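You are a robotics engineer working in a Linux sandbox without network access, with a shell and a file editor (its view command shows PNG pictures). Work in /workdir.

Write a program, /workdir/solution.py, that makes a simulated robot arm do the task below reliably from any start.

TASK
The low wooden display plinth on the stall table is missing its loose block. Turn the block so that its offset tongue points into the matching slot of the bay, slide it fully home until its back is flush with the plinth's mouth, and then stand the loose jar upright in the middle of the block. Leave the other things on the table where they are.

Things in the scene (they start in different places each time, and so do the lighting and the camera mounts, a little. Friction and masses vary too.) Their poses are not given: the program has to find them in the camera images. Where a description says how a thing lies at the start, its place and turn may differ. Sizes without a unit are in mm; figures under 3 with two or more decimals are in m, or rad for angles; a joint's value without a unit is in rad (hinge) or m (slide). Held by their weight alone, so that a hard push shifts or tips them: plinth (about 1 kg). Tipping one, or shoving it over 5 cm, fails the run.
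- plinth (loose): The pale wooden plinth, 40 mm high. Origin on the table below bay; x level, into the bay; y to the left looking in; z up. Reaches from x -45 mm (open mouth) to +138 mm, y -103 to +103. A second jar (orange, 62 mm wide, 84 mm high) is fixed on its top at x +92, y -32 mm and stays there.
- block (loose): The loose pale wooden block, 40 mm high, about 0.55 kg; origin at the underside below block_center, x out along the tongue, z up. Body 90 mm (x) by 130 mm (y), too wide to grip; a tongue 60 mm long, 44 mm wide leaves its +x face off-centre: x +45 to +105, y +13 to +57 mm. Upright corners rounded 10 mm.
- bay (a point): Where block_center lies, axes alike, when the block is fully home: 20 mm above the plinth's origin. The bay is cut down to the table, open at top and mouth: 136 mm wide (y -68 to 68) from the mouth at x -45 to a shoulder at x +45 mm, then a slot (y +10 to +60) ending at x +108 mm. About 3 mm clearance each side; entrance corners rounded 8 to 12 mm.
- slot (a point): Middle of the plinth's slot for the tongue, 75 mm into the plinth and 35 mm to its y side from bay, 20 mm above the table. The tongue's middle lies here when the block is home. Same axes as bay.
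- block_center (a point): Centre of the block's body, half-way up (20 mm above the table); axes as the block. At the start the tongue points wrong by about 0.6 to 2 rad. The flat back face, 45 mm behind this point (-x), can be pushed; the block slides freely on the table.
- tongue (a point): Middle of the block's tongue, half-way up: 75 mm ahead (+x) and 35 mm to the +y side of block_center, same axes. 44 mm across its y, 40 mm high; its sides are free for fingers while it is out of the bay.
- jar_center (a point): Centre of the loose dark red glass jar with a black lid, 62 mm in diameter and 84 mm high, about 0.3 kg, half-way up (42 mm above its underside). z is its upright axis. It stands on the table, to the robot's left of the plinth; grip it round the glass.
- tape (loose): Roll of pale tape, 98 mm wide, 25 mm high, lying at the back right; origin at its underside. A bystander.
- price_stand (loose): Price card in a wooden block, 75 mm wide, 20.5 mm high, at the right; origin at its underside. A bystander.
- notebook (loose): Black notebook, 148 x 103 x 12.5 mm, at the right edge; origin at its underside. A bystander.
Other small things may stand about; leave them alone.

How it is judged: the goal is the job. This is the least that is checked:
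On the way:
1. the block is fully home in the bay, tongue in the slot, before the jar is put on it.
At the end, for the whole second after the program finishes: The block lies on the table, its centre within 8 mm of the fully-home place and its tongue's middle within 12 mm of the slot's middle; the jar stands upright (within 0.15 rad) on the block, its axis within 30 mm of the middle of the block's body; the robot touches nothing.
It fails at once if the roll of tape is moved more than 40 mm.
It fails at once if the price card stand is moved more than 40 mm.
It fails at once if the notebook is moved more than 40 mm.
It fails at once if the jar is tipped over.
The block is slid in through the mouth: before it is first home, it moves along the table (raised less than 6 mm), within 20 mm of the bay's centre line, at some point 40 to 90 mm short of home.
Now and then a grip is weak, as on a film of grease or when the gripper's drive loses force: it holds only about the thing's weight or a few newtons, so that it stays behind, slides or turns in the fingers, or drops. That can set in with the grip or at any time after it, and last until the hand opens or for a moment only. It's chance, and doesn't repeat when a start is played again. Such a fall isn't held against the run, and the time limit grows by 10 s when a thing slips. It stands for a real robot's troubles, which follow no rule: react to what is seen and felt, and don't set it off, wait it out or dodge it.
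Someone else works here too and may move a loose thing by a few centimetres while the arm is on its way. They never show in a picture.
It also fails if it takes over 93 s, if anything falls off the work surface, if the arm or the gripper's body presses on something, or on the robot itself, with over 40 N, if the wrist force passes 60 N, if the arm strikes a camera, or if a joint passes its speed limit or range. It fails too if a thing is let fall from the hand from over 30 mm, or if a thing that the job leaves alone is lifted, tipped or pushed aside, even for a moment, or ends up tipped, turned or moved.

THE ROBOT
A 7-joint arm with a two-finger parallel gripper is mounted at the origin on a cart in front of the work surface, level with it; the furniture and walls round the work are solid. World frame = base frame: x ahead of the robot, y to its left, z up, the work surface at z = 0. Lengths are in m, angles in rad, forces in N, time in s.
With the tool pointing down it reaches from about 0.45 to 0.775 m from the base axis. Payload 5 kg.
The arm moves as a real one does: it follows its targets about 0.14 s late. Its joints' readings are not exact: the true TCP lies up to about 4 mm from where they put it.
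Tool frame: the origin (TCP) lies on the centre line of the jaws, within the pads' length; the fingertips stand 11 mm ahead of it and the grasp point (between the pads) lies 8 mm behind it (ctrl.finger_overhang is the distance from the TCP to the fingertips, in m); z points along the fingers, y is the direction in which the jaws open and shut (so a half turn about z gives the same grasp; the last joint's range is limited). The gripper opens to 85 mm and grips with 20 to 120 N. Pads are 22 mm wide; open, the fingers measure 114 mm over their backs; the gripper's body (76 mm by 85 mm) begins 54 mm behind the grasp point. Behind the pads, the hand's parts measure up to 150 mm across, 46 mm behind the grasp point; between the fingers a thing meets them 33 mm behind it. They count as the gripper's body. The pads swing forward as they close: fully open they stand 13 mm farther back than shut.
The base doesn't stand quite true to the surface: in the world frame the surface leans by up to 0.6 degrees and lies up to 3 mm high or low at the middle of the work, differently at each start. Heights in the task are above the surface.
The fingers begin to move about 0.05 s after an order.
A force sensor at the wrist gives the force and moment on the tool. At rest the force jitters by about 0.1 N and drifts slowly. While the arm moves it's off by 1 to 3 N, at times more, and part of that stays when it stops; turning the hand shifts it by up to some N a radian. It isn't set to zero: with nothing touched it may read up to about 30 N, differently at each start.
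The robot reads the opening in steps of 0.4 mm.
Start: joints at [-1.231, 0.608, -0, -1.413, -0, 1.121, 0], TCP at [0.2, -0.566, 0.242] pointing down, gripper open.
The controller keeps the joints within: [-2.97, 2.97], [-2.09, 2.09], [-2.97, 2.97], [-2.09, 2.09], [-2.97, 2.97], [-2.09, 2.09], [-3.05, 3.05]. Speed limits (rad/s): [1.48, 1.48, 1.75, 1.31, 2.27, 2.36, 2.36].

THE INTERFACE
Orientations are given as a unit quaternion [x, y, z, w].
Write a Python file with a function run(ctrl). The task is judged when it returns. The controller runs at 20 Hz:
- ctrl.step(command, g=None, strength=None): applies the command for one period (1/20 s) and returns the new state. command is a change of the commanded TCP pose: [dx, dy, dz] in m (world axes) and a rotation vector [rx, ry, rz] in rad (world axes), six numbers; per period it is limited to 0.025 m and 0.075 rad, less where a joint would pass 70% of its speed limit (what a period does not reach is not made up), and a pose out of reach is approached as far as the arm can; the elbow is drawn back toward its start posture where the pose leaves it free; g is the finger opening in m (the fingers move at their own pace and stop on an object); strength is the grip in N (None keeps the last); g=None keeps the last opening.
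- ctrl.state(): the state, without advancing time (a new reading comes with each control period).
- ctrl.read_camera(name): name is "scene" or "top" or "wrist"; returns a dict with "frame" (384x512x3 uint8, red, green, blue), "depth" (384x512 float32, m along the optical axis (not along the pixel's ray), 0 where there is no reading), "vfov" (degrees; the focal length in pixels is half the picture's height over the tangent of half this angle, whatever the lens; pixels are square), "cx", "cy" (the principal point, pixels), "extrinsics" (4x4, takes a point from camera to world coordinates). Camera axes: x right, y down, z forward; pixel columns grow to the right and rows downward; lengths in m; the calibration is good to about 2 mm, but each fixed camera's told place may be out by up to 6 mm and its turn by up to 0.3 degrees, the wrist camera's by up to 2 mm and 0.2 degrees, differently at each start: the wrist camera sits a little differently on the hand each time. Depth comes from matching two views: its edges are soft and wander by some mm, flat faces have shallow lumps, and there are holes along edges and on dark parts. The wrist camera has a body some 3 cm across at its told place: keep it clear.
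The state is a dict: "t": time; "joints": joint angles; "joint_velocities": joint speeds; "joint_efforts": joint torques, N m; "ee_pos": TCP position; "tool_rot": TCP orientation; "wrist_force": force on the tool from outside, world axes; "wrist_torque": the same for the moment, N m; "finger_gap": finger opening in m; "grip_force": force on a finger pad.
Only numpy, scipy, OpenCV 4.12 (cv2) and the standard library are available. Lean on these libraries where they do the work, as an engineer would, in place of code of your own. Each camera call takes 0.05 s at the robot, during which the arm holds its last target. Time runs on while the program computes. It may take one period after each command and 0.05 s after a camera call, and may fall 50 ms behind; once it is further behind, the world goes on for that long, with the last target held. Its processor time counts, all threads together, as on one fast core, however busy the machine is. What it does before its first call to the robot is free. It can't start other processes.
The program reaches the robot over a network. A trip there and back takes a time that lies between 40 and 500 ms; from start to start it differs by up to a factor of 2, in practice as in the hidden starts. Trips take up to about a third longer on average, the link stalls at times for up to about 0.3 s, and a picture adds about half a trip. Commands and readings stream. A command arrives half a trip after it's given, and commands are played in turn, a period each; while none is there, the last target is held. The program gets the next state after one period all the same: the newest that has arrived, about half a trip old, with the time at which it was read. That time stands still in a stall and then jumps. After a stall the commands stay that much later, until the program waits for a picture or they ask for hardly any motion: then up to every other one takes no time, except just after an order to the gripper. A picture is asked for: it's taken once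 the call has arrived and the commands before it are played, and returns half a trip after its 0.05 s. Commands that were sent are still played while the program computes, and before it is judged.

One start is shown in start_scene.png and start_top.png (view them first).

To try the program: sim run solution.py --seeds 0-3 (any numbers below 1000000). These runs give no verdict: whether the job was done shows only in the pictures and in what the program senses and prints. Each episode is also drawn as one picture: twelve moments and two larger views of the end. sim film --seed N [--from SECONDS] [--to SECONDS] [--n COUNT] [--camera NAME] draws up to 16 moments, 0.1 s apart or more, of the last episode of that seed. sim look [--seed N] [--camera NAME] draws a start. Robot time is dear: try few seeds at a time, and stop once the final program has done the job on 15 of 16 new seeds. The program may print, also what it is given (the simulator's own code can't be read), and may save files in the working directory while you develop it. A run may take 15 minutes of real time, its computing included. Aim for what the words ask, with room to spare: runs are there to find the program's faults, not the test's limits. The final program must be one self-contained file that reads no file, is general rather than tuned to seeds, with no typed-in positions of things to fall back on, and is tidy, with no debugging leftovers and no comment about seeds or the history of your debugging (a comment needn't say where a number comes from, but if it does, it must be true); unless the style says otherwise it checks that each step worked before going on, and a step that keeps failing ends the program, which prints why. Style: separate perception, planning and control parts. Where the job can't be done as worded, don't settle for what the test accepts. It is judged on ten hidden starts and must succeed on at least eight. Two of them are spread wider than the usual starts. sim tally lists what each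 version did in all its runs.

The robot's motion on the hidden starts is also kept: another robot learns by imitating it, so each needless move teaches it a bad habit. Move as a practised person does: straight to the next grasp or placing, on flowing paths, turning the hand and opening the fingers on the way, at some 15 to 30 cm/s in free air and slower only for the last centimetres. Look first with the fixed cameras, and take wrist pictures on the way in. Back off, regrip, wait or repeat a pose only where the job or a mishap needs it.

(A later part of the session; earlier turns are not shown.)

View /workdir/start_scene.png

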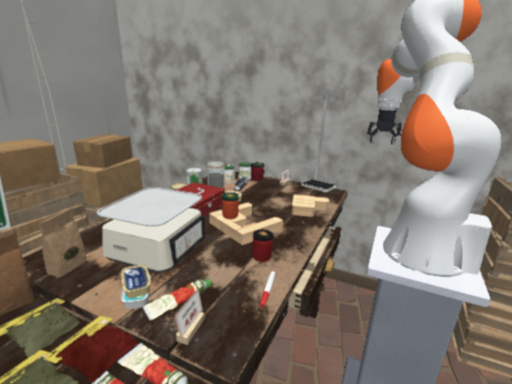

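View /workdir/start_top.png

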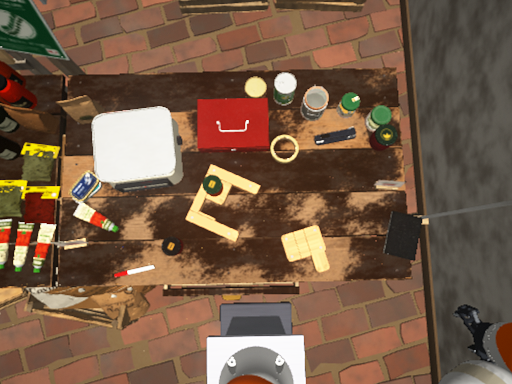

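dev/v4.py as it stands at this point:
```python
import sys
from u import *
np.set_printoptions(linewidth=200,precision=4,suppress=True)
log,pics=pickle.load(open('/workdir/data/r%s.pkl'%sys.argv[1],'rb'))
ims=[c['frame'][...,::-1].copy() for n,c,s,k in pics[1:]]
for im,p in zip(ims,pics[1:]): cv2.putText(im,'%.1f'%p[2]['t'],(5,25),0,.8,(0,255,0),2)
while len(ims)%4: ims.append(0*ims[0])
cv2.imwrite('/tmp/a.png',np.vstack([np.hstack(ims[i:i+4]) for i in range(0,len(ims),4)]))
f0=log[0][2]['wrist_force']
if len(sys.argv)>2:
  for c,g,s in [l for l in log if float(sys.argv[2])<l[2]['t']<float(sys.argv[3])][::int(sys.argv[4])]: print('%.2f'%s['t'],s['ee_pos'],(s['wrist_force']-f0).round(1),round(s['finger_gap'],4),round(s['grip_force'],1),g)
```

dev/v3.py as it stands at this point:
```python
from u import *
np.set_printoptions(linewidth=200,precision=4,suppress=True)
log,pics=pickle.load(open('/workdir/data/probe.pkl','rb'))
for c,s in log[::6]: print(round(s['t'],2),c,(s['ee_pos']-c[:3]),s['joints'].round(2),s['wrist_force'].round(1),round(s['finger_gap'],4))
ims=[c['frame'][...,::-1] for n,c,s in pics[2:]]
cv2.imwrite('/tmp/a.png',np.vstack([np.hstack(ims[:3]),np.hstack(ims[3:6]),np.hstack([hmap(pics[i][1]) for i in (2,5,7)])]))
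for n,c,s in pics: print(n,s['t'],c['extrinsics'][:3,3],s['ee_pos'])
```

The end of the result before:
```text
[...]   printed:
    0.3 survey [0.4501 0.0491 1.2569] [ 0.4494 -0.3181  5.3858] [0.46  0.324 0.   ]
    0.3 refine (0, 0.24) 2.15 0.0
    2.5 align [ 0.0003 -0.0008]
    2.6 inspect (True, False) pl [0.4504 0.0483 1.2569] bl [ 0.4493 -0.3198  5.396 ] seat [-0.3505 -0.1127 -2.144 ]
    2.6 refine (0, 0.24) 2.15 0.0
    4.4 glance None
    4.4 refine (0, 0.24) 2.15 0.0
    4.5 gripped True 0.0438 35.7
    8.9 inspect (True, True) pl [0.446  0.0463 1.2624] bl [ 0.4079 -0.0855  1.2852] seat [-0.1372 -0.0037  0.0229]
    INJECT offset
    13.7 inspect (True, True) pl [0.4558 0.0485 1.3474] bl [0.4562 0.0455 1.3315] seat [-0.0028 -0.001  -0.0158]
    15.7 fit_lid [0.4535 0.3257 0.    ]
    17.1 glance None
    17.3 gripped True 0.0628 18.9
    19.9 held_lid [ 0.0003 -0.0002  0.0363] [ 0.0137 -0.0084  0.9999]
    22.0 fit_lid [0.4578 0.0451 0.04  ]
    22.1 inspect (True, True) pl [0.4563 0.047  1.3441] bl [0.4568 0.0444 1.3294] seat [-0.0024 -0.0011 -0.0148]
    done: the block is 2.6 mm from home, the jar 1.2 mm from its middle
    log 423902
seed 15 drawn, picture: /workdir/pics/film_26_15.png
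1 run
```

```bash
cd /workdir; md5sum solution.py; sim run solution.py --seeds 100-107
```

```text
075bfcc017b5377ae023da022464151a  solution.py
seed 100: ran (22.5 s, 0.24 s of it while the program computed)
  peaks (forces smoothed over 0.04 s; joint_speed as a share of its limit): {'wrist_N': 19.99, 'joint_speed': 0.48}
  printed:
    done: the block is 2.1 mm from home, the jar 4.8 mm from its middle
seed 101: ran (21.92 s, 0.39 s of it while the program computed)
  peaks (forces smoothed over 0.04 s; joint_speed as a share of its limit): {'wrist_N': 16.5, 'joint_speed': 0.41}
  printed:
    done: the block is 2.5 mm from home, the jar 0.7 mm from its middle
seed 102: ran (25.02 s, 0.44 s of it while the program computed)
  peaks (forces smoothed over 0.04 s; joint_speed as a share of its limit): {'wrist_N': 14.27, 'joint_speed': 0.47}; upsets: ['block was moved 26 mm at 2.3 s']
  printed:
    done: the block is 1.9 mm from home, the jar 2.9 mm from its middle
seed 103: ran (23.9 s, 0.34 s of it while the program computed)
  peaks (forces smoothed over 0.04 s; joint_speed as a share of its limit): {'wrist_N': 13.42, 'joint_speed': 0.5}; upsets: ['block was moved 18 mm at 2.4 s']
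  printed:
    done: the block is 1.3 mm from home, the jar 3.2 mm from its middle
seed 104: ran (21.94 s, 0.33 s of it while the program computed)
  peaks (forces smoothed over 0.04 s; joint_speed as a share of its limit): {'wrist_N': 14.32, 'joint_speed': 0.53}
  printed:
    done: the block is 2.3 mm from home, the jar 1.6 mm from its middle
seed 105: ran (26.92 s, 0.32 s of it while the program computed)
  peaks (forces smoothed over 0.04 s; joint_speed as a share of its limit): {'wrist_N': 18.04, 'joint_speed': 0.48}; upsets: ['block was moved 29 mm at 2.1 s']
  printed:
    the jar slipped from the fingers
    done: the block is 2.3 mm from home, the jar 2.1 mm from its middle
seed 106: ran (23.49 s, 0.6 s of it while the program computed)
  peaks (forces smoothed over 0.04 s; joint_speed as a share of its limit): {'wrist_N': 22.82, 'joint_speed': 0.49}
  printed:
    done: the block is 1.7 mm from home, the jar 0.7 mm from its middle
seed 107: ran (22.98 s, 0.37 s of it while the program computed)
  peaks (forces smoothed over 0.04 s; joint_speed as a share of its limit): {'wrist_N': 19.4, 'joint_speed': 0.5}
  printed:
    done: the block is 1.9 mm from home, the jar 0.4 mm from its middle
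seed 100 drawn, picture: /workdir/pics/film_34_100.png
seed 101 drawn, picture: /workdir/pics/film_34_101.png
seed 102 drawn, picture: /workdir/pics/film_34_102.png
seed 103 drawn, picture: /workdir/pics/film_34_103.png
seed 104 drawn, picture: /workdir/pics/film_34_104.png
seed 105 drawn, picture: /workdir/pics/film_34_105.png
seed 106 drawn, picture: /workdir/pics/film_34_106.png
seed 107 drawn, picture: /workdir/pics/film_34_107.png
8 run
```

```bash
cd /workdir; sim film --seed 105 --from 15.0 --to 19.5 --n 16 --camera wrist
```

View /workdir/pics/film_34_105.png

View /workdir/pics/part_4_105.png

```text
picture: /workdir/pics/part_4_105.png
```

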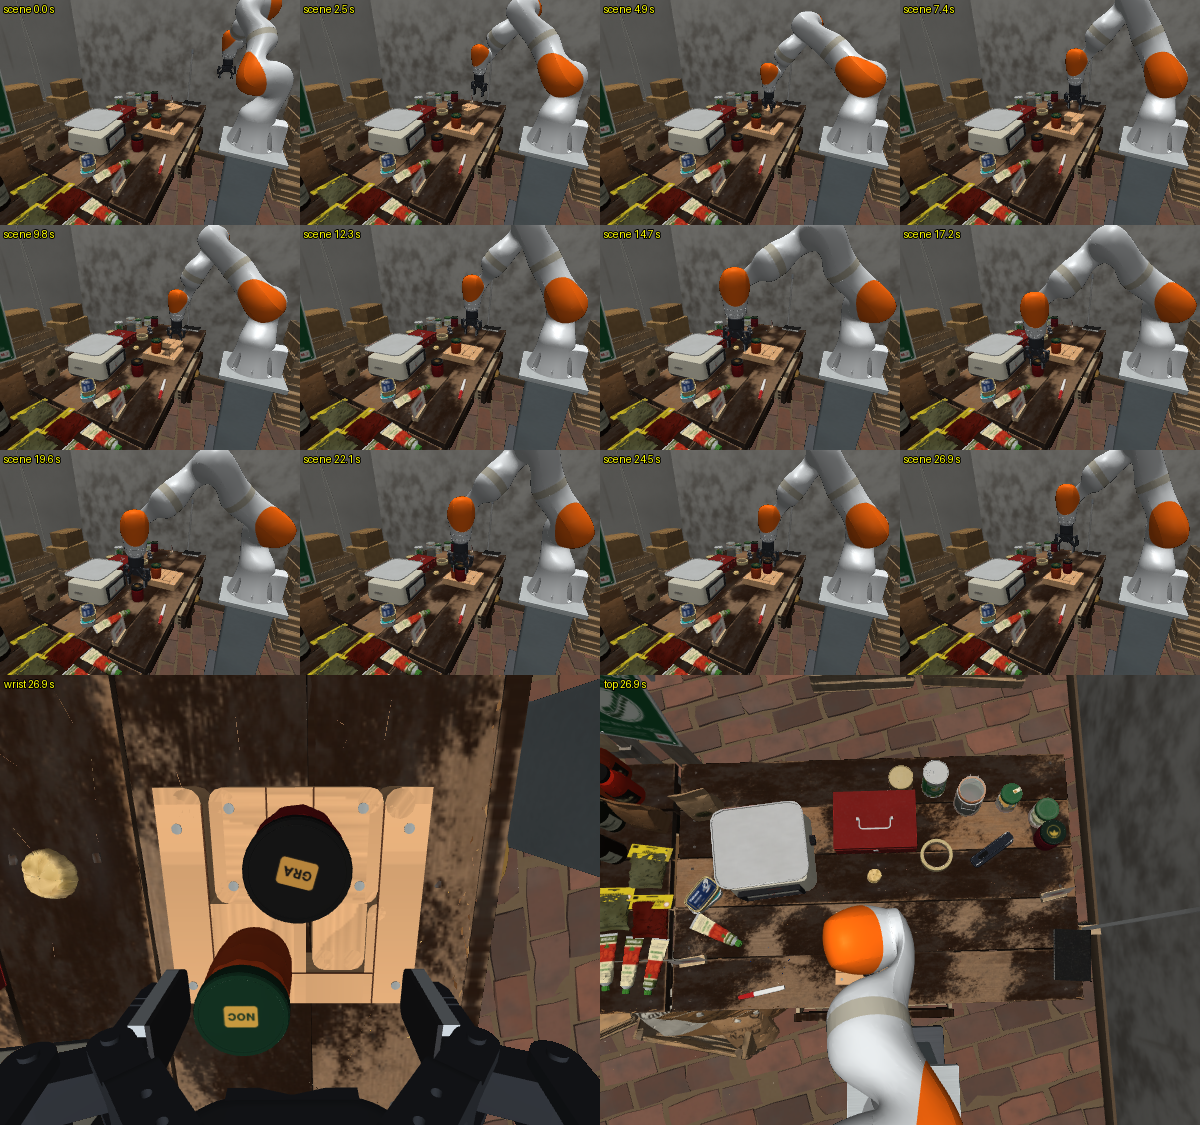

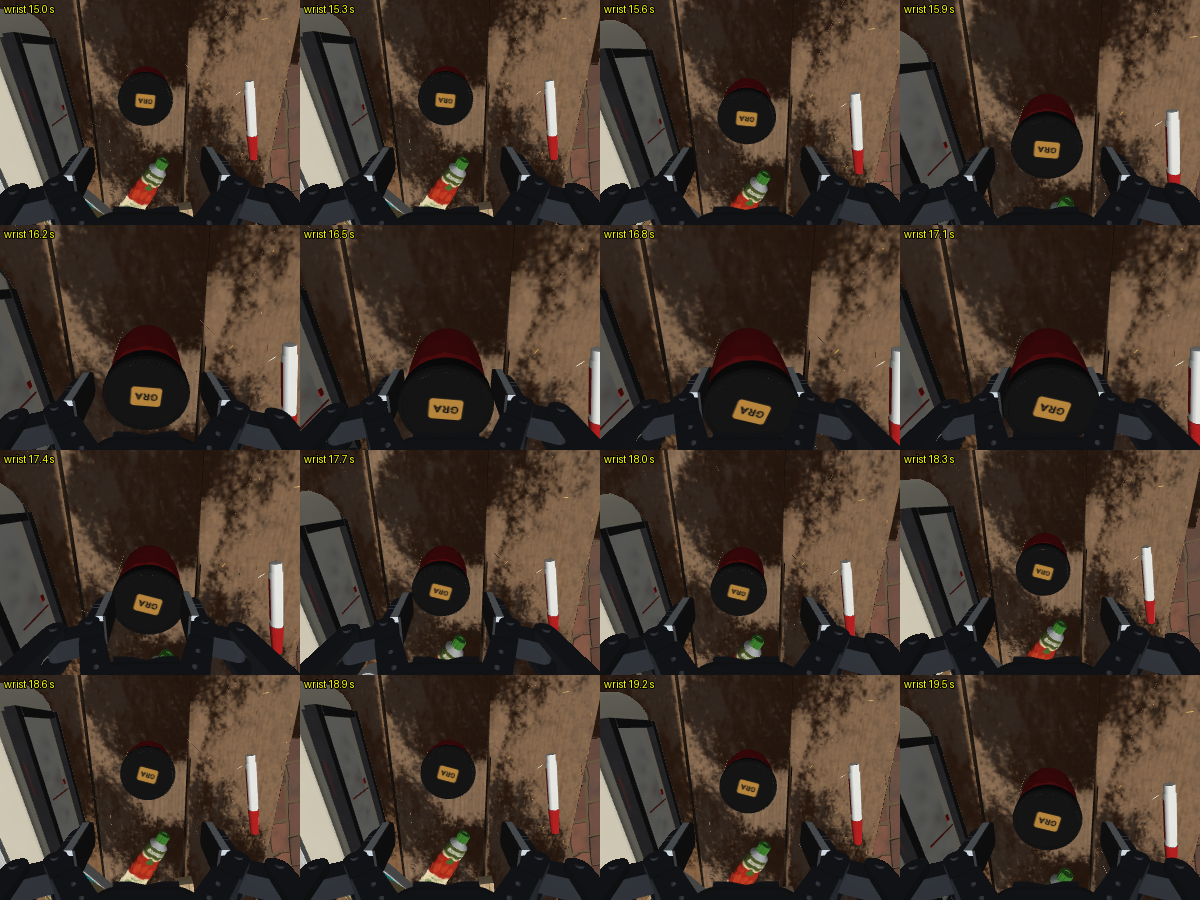

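```bash
cd /workdir; sim run dev/wrap.py --seeds 105 | tee /tmp/o.txt; cd dev; python3 v4.py $(grep '^    log' /tmp/o.txt | awk '{print $2}') 16.2 18 1
```

```text
seed 105: ran (23.32 s, 0.36 s of it while the program computed)
  peaks (forces smoothed over 0.04 s; joint_speed as a share of its limit): {'wrist_N': 18.03, 'joint_speed': 0.48}; upsets: ['block was moved 29 mm at 2.1 s']
  printed:
    0.3 survey [0.4921 0.0501 1.539 ] [ 0.5544 -0.2865  1.2241] [0.54  0.348 0.   ]
    0.3 refine (1, 0) 0.31 0.0
    3.0 align [-0.0067 -0.0088]
    3.0 inspect (True, False) pl [0.4853 0.0413 1.539 ] bl [ 0.5711 -0.2747  1.2355] seat [-0.3131 -0.0958 -0.3035]
    3.0 refine (1, 0) 0.31 0.0
    4.5 glance None
    4.5 refine (1, 0) 0.31 0.0
    4.6 gripped True 0.0435 37.8
    7.7 inspect (True, True) pl [0.4853 0.0413 1.5595] bl [ 0.4821 -0.1007  1.5486] seat [-0.1421  0.0016 -0.0109]
    13.0 inspect (True, True) pl [0.486  0.0436 1.565 ] bl [0.4838 0.0426 1.5623] seat [-0.001   0.0022 -0.0027]
    14.9 fit_lid [0.5349 0.3407 0.    ]
    16.6 glance None
    16.7 gripped True 0.0612 19.6
    19.7 held_lid [-0.0002  0.0006  0.036 ] [-0.0083  0.0278  0.9996]
    21.9 fit_lid [0.4845 0.0409 0.04  ]
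    21.9 inspect (True, True) pl [0.4865 0.0434 1.5661] bl [0.4844 0.0423 1.5621] seat [-0.0011  0.0021 -0.004 ]
    done: the block is 2.3 mm from home, the jar 1.4 mm from its middle
    log 440952
seed 105 drawn, picture: /workdir/pics/film_35_105.png
1 run
16.67 [0.5351 0.3408 0.0527] [-1.5 -1.4 13.1] 0.0612 19.5 None
16.73 [0.5351 0.3408 0.0527] [-1.6 -1.5 13.7] 0.0612 19.6 None
16.77 [0.5351 0.3408 0.0526] [-1.6 -1.6 13.9] 0.0612 19.6 None
16.83 [0.5351 0.3408 0.0527] [-1.7 -1.6 14. ] 0.0612 19.6 None
16.88 [0.5351 0.3408 0.0527] [-1.7 -1.7 14.2] 0.0612 19.6 None
16.93 [0.5351 0.3408 0.0526] [-1.8 -1.7 14.1] 0.0612 19.6 None
16.98 [0.5351 0.3408 0.0526] [-1.8 -1.6 14.3] 0.0612 19.6 None
17.03 [0.5351 0.3408 0.0527] [-1.3 -1.   9.4] 0.0612 19.7 None
17.07 [0.535  0.3408 0.053 ] [ 0.3  0.  -2.5] 0.0612 22.1 None
17.12 [0.5348 0.3407 0.0539] [ 0.2 -0.5 -4.4] 0.0612 22.3 None
17.18 [0.5348 0.3406 0.0562] [ 0.4 -0.6 -4.4] 0.0612 22.3 None
17.23 [0.5347 0.3406 0.06  ] [ 0.9 -0.2 -5.1] 0.0612 22.3 None
17.27 [0.5347 0.3406 0.0655] [ 0.5 -0.2 -5.1] 0.0612 22.3 None
17.33 [0.5347 0.3406 0.0739] [ 0.7  0.4 -5.2] 0.0612 22.3 None
17.38 [0.5348 0.3407 0.0824] [ 0.8 -0.  -3.8] 0.0612 22.3 None
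17.43 [0.5349 0.3407 0.09  ] [ 0.7  0.3 -3.3] 0.0612 22.3 None
17.48 [0.5347 0.3404 0.0993] [ 0.7  0.9 -2.7] 0.0612 22.3 None
17.51 [0.5344 0.34   0.1052] [ 1.2  1.2 -1.5] 0.0612 22.3 None
17.56 [0.5333 0.3388 0.1132] [ 1.2  0.8 -1.6] 0.0612 22.3 None
17.63 [0.5305 0.3354 0.123 ] [ 1.1  1.  -2.1] 0.0612 22.3 None
17.68 [0.5276 0.3319 0.128 ] [ 1.3  0.5 -1.9] 0.0612 22.3 None
17.73 [0.5245 0.3283 0.1312] [ 1.   1.4 -1.8] 0.0612 22.3 None
17.77 [0.5201 0.3229 0.1339] [ 1.3  1.4 -1.2] 0.0612 22.3 None
17.83 [0.5139 0.3155 0.1357] [ 0.5  0.5 -2.4] 0.0612 22.3 None
17.84 [0.5129 0.3143 0.1358] [ 0.8  0.9 -2.5] 0.0612 22.3 None
17.91 [0.5051 0.3048 0.1366] [ 0.9  0.1 -3.3] 0.0612 22.3 None
17.98 [0.496  0.2935 0.137 ] [-0.6 -0.  -3.1] 0.0612 22.3 None
```

```bash
cd /workdir; sim run solution.py --seeds 108-115; md5sum solution.py; sim tally; python3 - <<'E'
import cv2,glob,numpy as np
ims=[]
for s in range(100,116):
    f=sorted(glob.glob('/workdir/pics/film_*_%d.png'%s))[0];im=cv2.imread(f)[675:]
    im=cv2.resize(np.hstack([im[:,80:520],im[60:400,680:1120][np.linspace(0,339,450).astype(int)]]),(500,256),interpolation=cv2.INTER_AREA);cv2.putText(im,str(s),(5,245),0,.6,(0,255,0),2);ims.append(im)
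cv2.imwrite('/tmp/a.png',np.vstack([np.hstack(ims[i:i+4]) for i in range(0,16,4)]))
E
```

View /tmp/a.png

```text
seed 108: ran (26.57 s, 0.45 s of it while the program computed)
  peaks (forces smoothed over 0.04 s; joint_speed as a share of its limit): {'wrist_N': 17.62, 'joint_speed': 0.45}; upsets: ['block was moved 27 mm at 2.2 s']
  printed:
    the jar slipped from the fingers
    done: the block is 2.2 mm from home, the jar 0.7 mm from its middle
seed 109: ran (23.54 s, 0.35 s of it while the program computed)
  peaks (forces smoothed over 0.04 s; joint_speed as a share of its limit): {'wrist_N': 15.5, 'joint_speed': 0.45}
  printed:
    done: the block is 1.2 mm from home, the jar 2.9 mm from its middle
seed 110: ran (22.25 s, 0.55 s of it while the program computed)
  peaks (forces smoothed over 0.04 s; joint_speed as a share of its limit): {'wrist_N': 15.84, 'joint_speed': 0.46}
  printed:
    done: the block is 2.4 mm from home, the jar 4.2 mm from its middle
seed 111: ran (26.5 s, 0.57 s of it while the program computed)
  peaks (forces smoothed over 0.04 s; joint_speed as a share of its limit): {'wrist_N': 13.68, 'joint_speed': 0.47}
  printed:
    the jar slipped from the fingers
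    done: the block is 2.2 mm from home, the jar 0.5 mm from its middle
seed 112: ran (24.42 s, 0.43 s of it while the program computed)
  peaks (forces smoothed over 0.04 s; joint_speed as a share of its limit): {'wrist_N': 22.15, 'joint_speed': 0.4}
  printed:
    done: the block is 2.3 mm from home, the jar 2.7 mm from its middle
seed 113: ran (23.6 s, 0.33 s of it while the program computed)
  peaks (forces smoothed over 0.04 s; joint_speed as a share of its limit): {'wrist_N': 16.21, 'joint_speed': 0.53}
  printed:
    done: the block is 2.2 mm from home, the jar 0.7 mm from its middle
seed 114: ran (21.04 s, 0.37 s of it while the program computed)
  peaks (forces smoothed over 0.04 s; joint_speed as a share of its limit): {'wrist_N': 25.36, 'joint_speed': 0.41}
  printed:
    done: the block is 2.3 mm from home, the jar 5.0 mm from its middle
seed 115: ran (23.39 s, 0.38 s of it while the program computed)
  peaks (forces smoothed over 0.04 s; joint_speed as a share of its limit): {'wrist_N': 14.69, 'joint_speed': 0.46}
  printed:
    done: the block is 1.6 mm from home, the jar 1.8 mm from its middle
seed 108 drawn, picture: /workdir/pics/film_43_108.png
seed 109 drawn, picture: /workdir/pics/film_43_109.png
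seed 110 drawn, picture: /workdir/pics/film_43_110.png
seed 111 drawn, picture: /workdir/pics/film_43_111.png
seed 112 drawn, picture: /workdir/pics/film_43_112.png
seed 113 drawn, picture: /workdir/pics/film_43_113.png
seed 114 drawn, picture: /workdir/pics/film_43_114.png
seed 115 drawn, picture: /workdir/pics/film_43_115.png
8 run
075bfcc017b5377ae023da022464151a  solution.py
version 1, dev/grab.py: 8 runs, on seeds 0-7; peak wrist force 0 N, highest fall 0 mm, largest shift of a thing to be left alone 0 mm
version 2, dev/probe.py: 1 runs, on seeds 1; peak wrist force 1 N, highest fall 0 mm, largest shift of a thing to be left alone 0 mm
version 3, dev/wrap.py: 11 runs, on seeds 0-9,105; peak wrist force 23 N, highest fall 2 mm, largest shift of a thing to be left alone 0 mm
version 4, dev/inj1.py: 2 runs, on seeds 10-11; peak wrist force 25 N, highest fall 22 mm, largest shift of a thing to be left alone 0 mm
version 5, dev/inj2.py: 1 runs, on seeds 12; peak wrist force 60 N, highest fall 22 mm, largest shift of a thing to be left alone 0 mm
version 6, dev/inj1.py: 2 runs, on seeds 12-13; peak wrist force 29 N, highest fall 25 mm, largest shift of a thing to be left alone 0 mm
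version 7, dev/inj2.py: 1 runs, on seeds 14; peak wrist force 18 N, highest fall 24 mm, largest shift of a thing to be left alone 0 mm
version 8, dev/inj3.py: 1 runs, on seeds 15; peak wrist force 17 N, highest fall 2 mm, largest shift of a thing to be left alone 0 mm
version 9, solution.py as it stands: 16 runs, on seeds 100-115; peak wrist force 25 N, highest fall 1 mm, largest shift of a thing to be left alone 0 mm
```

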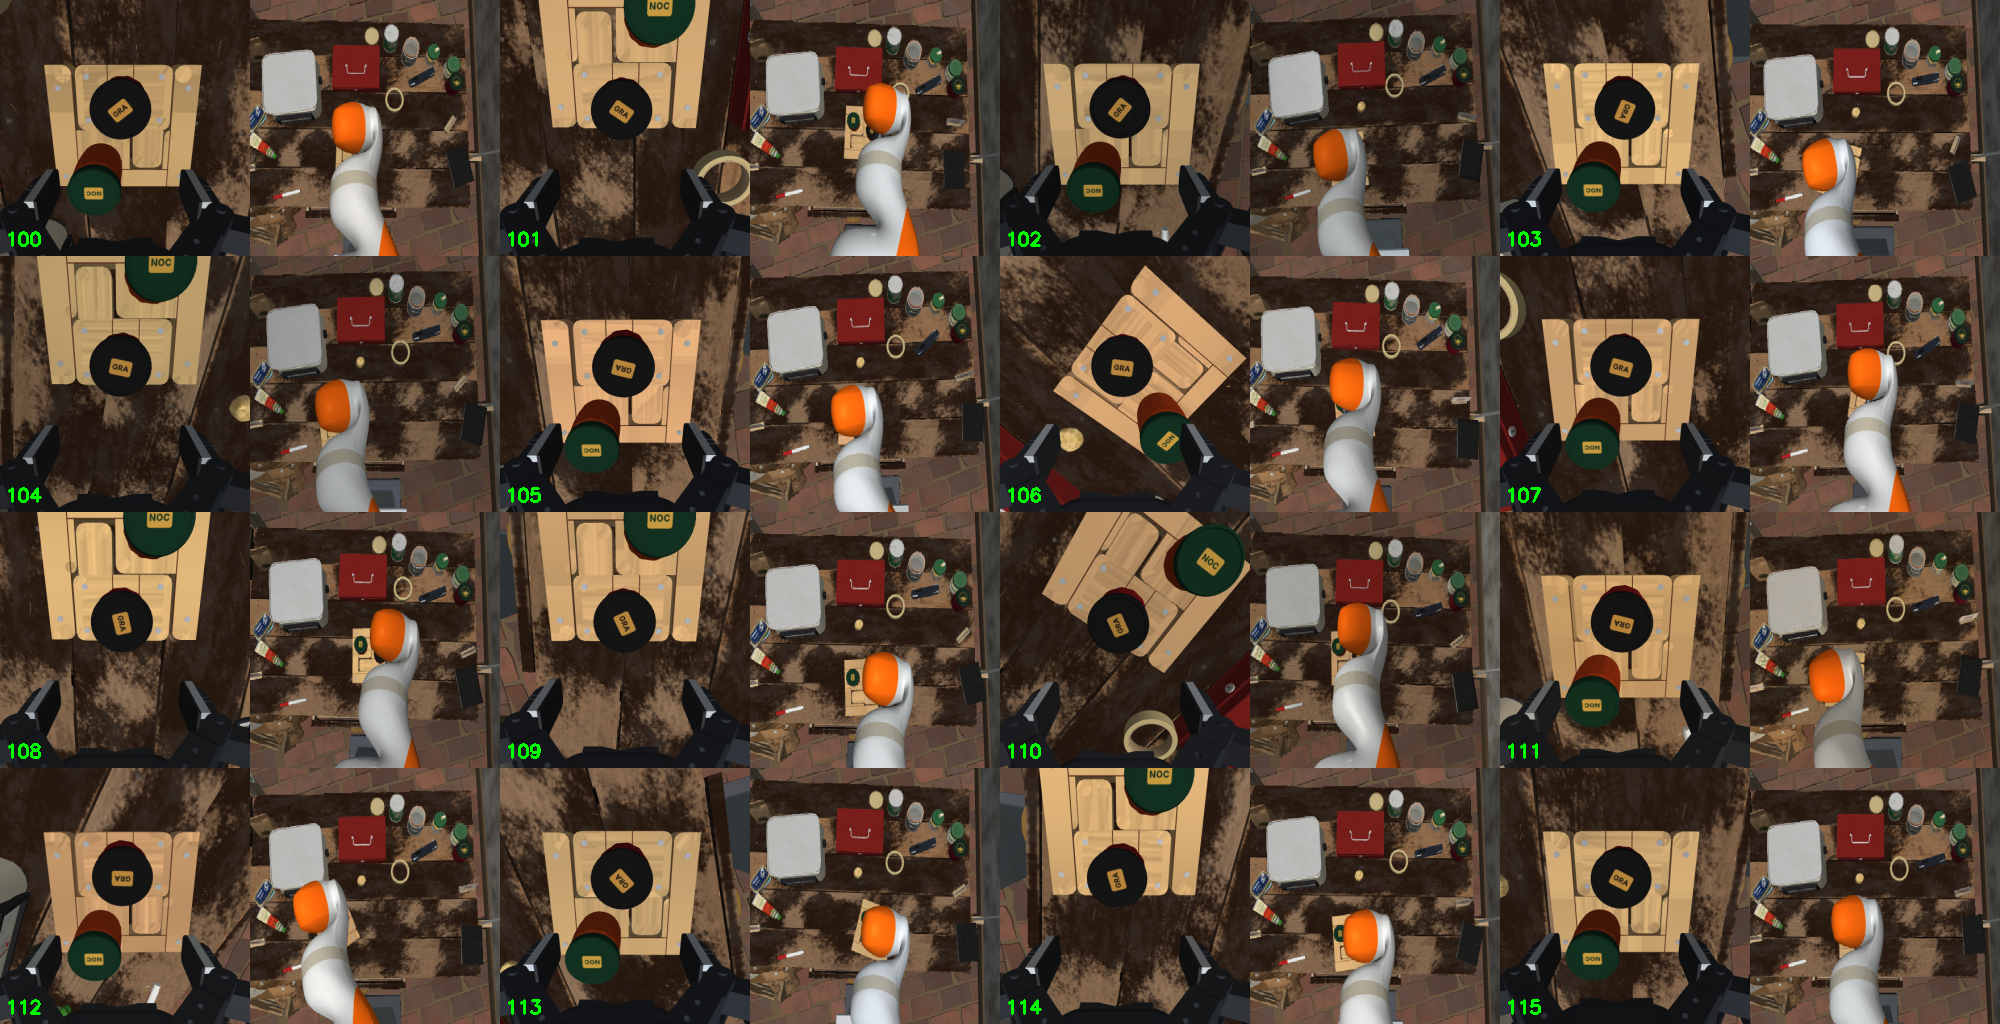

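```bash
cd /workdir; sim film --seed 108 --from 15.5 --to 18.5 --n 16 --camera wrist; sim film --seed 111 --from 15.5 --to 18.5 --n 16 --camera wrist; python3 -c "
import cv2,glob,numpy as np
cv2.imwrite('/tmp/a.png',np.hstack([cv2.imread(glob.glob('pics/part_*_%d.png'%s)[0]) for s in (108,111)]))"; python3 -m pyflakes solution.py 2>&1 | head -3; awk 'length>120' solution.py; wc -l solution.py
```

View /tmp/a.png

```text
picture: /workdir/pics/part_5_108.png
picture: /workdir/pics/part_6_111.png
1162 solution.py
```

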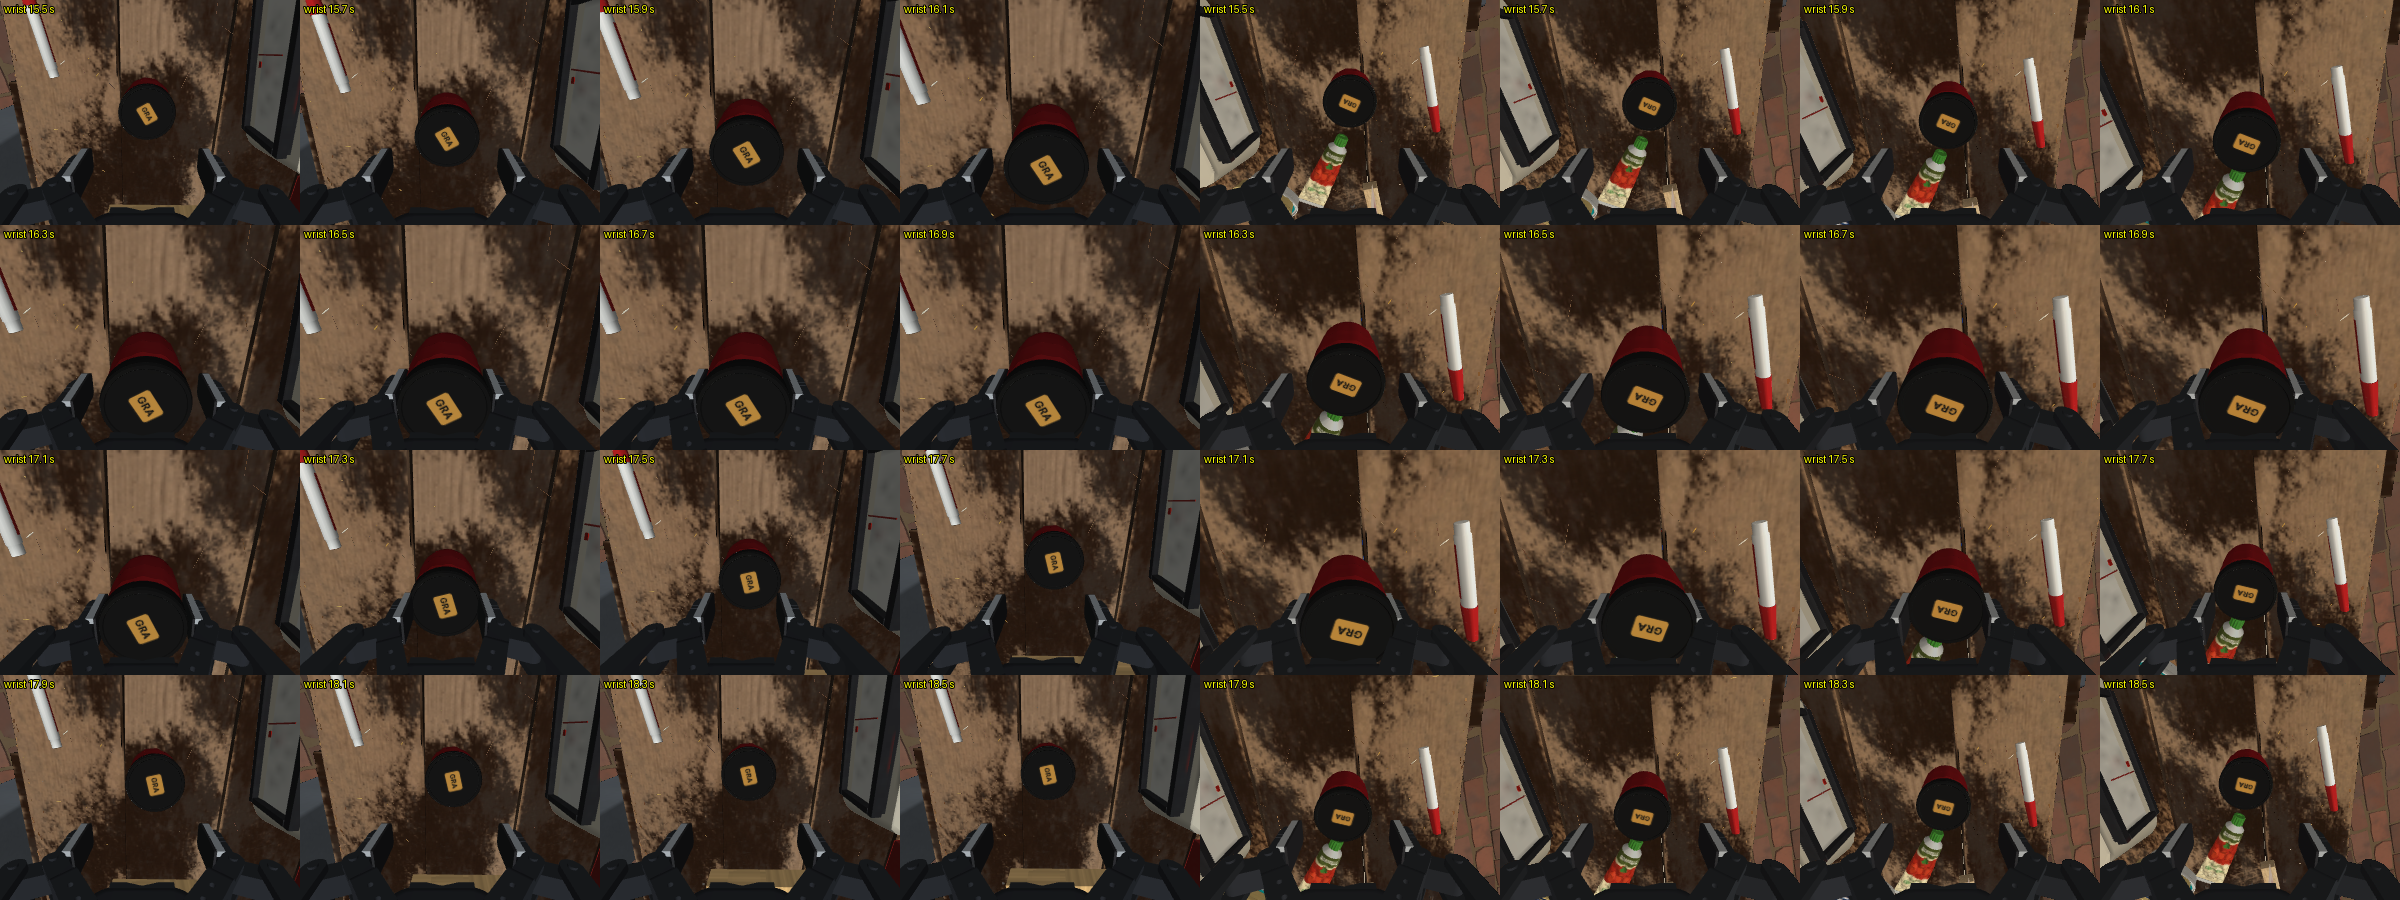

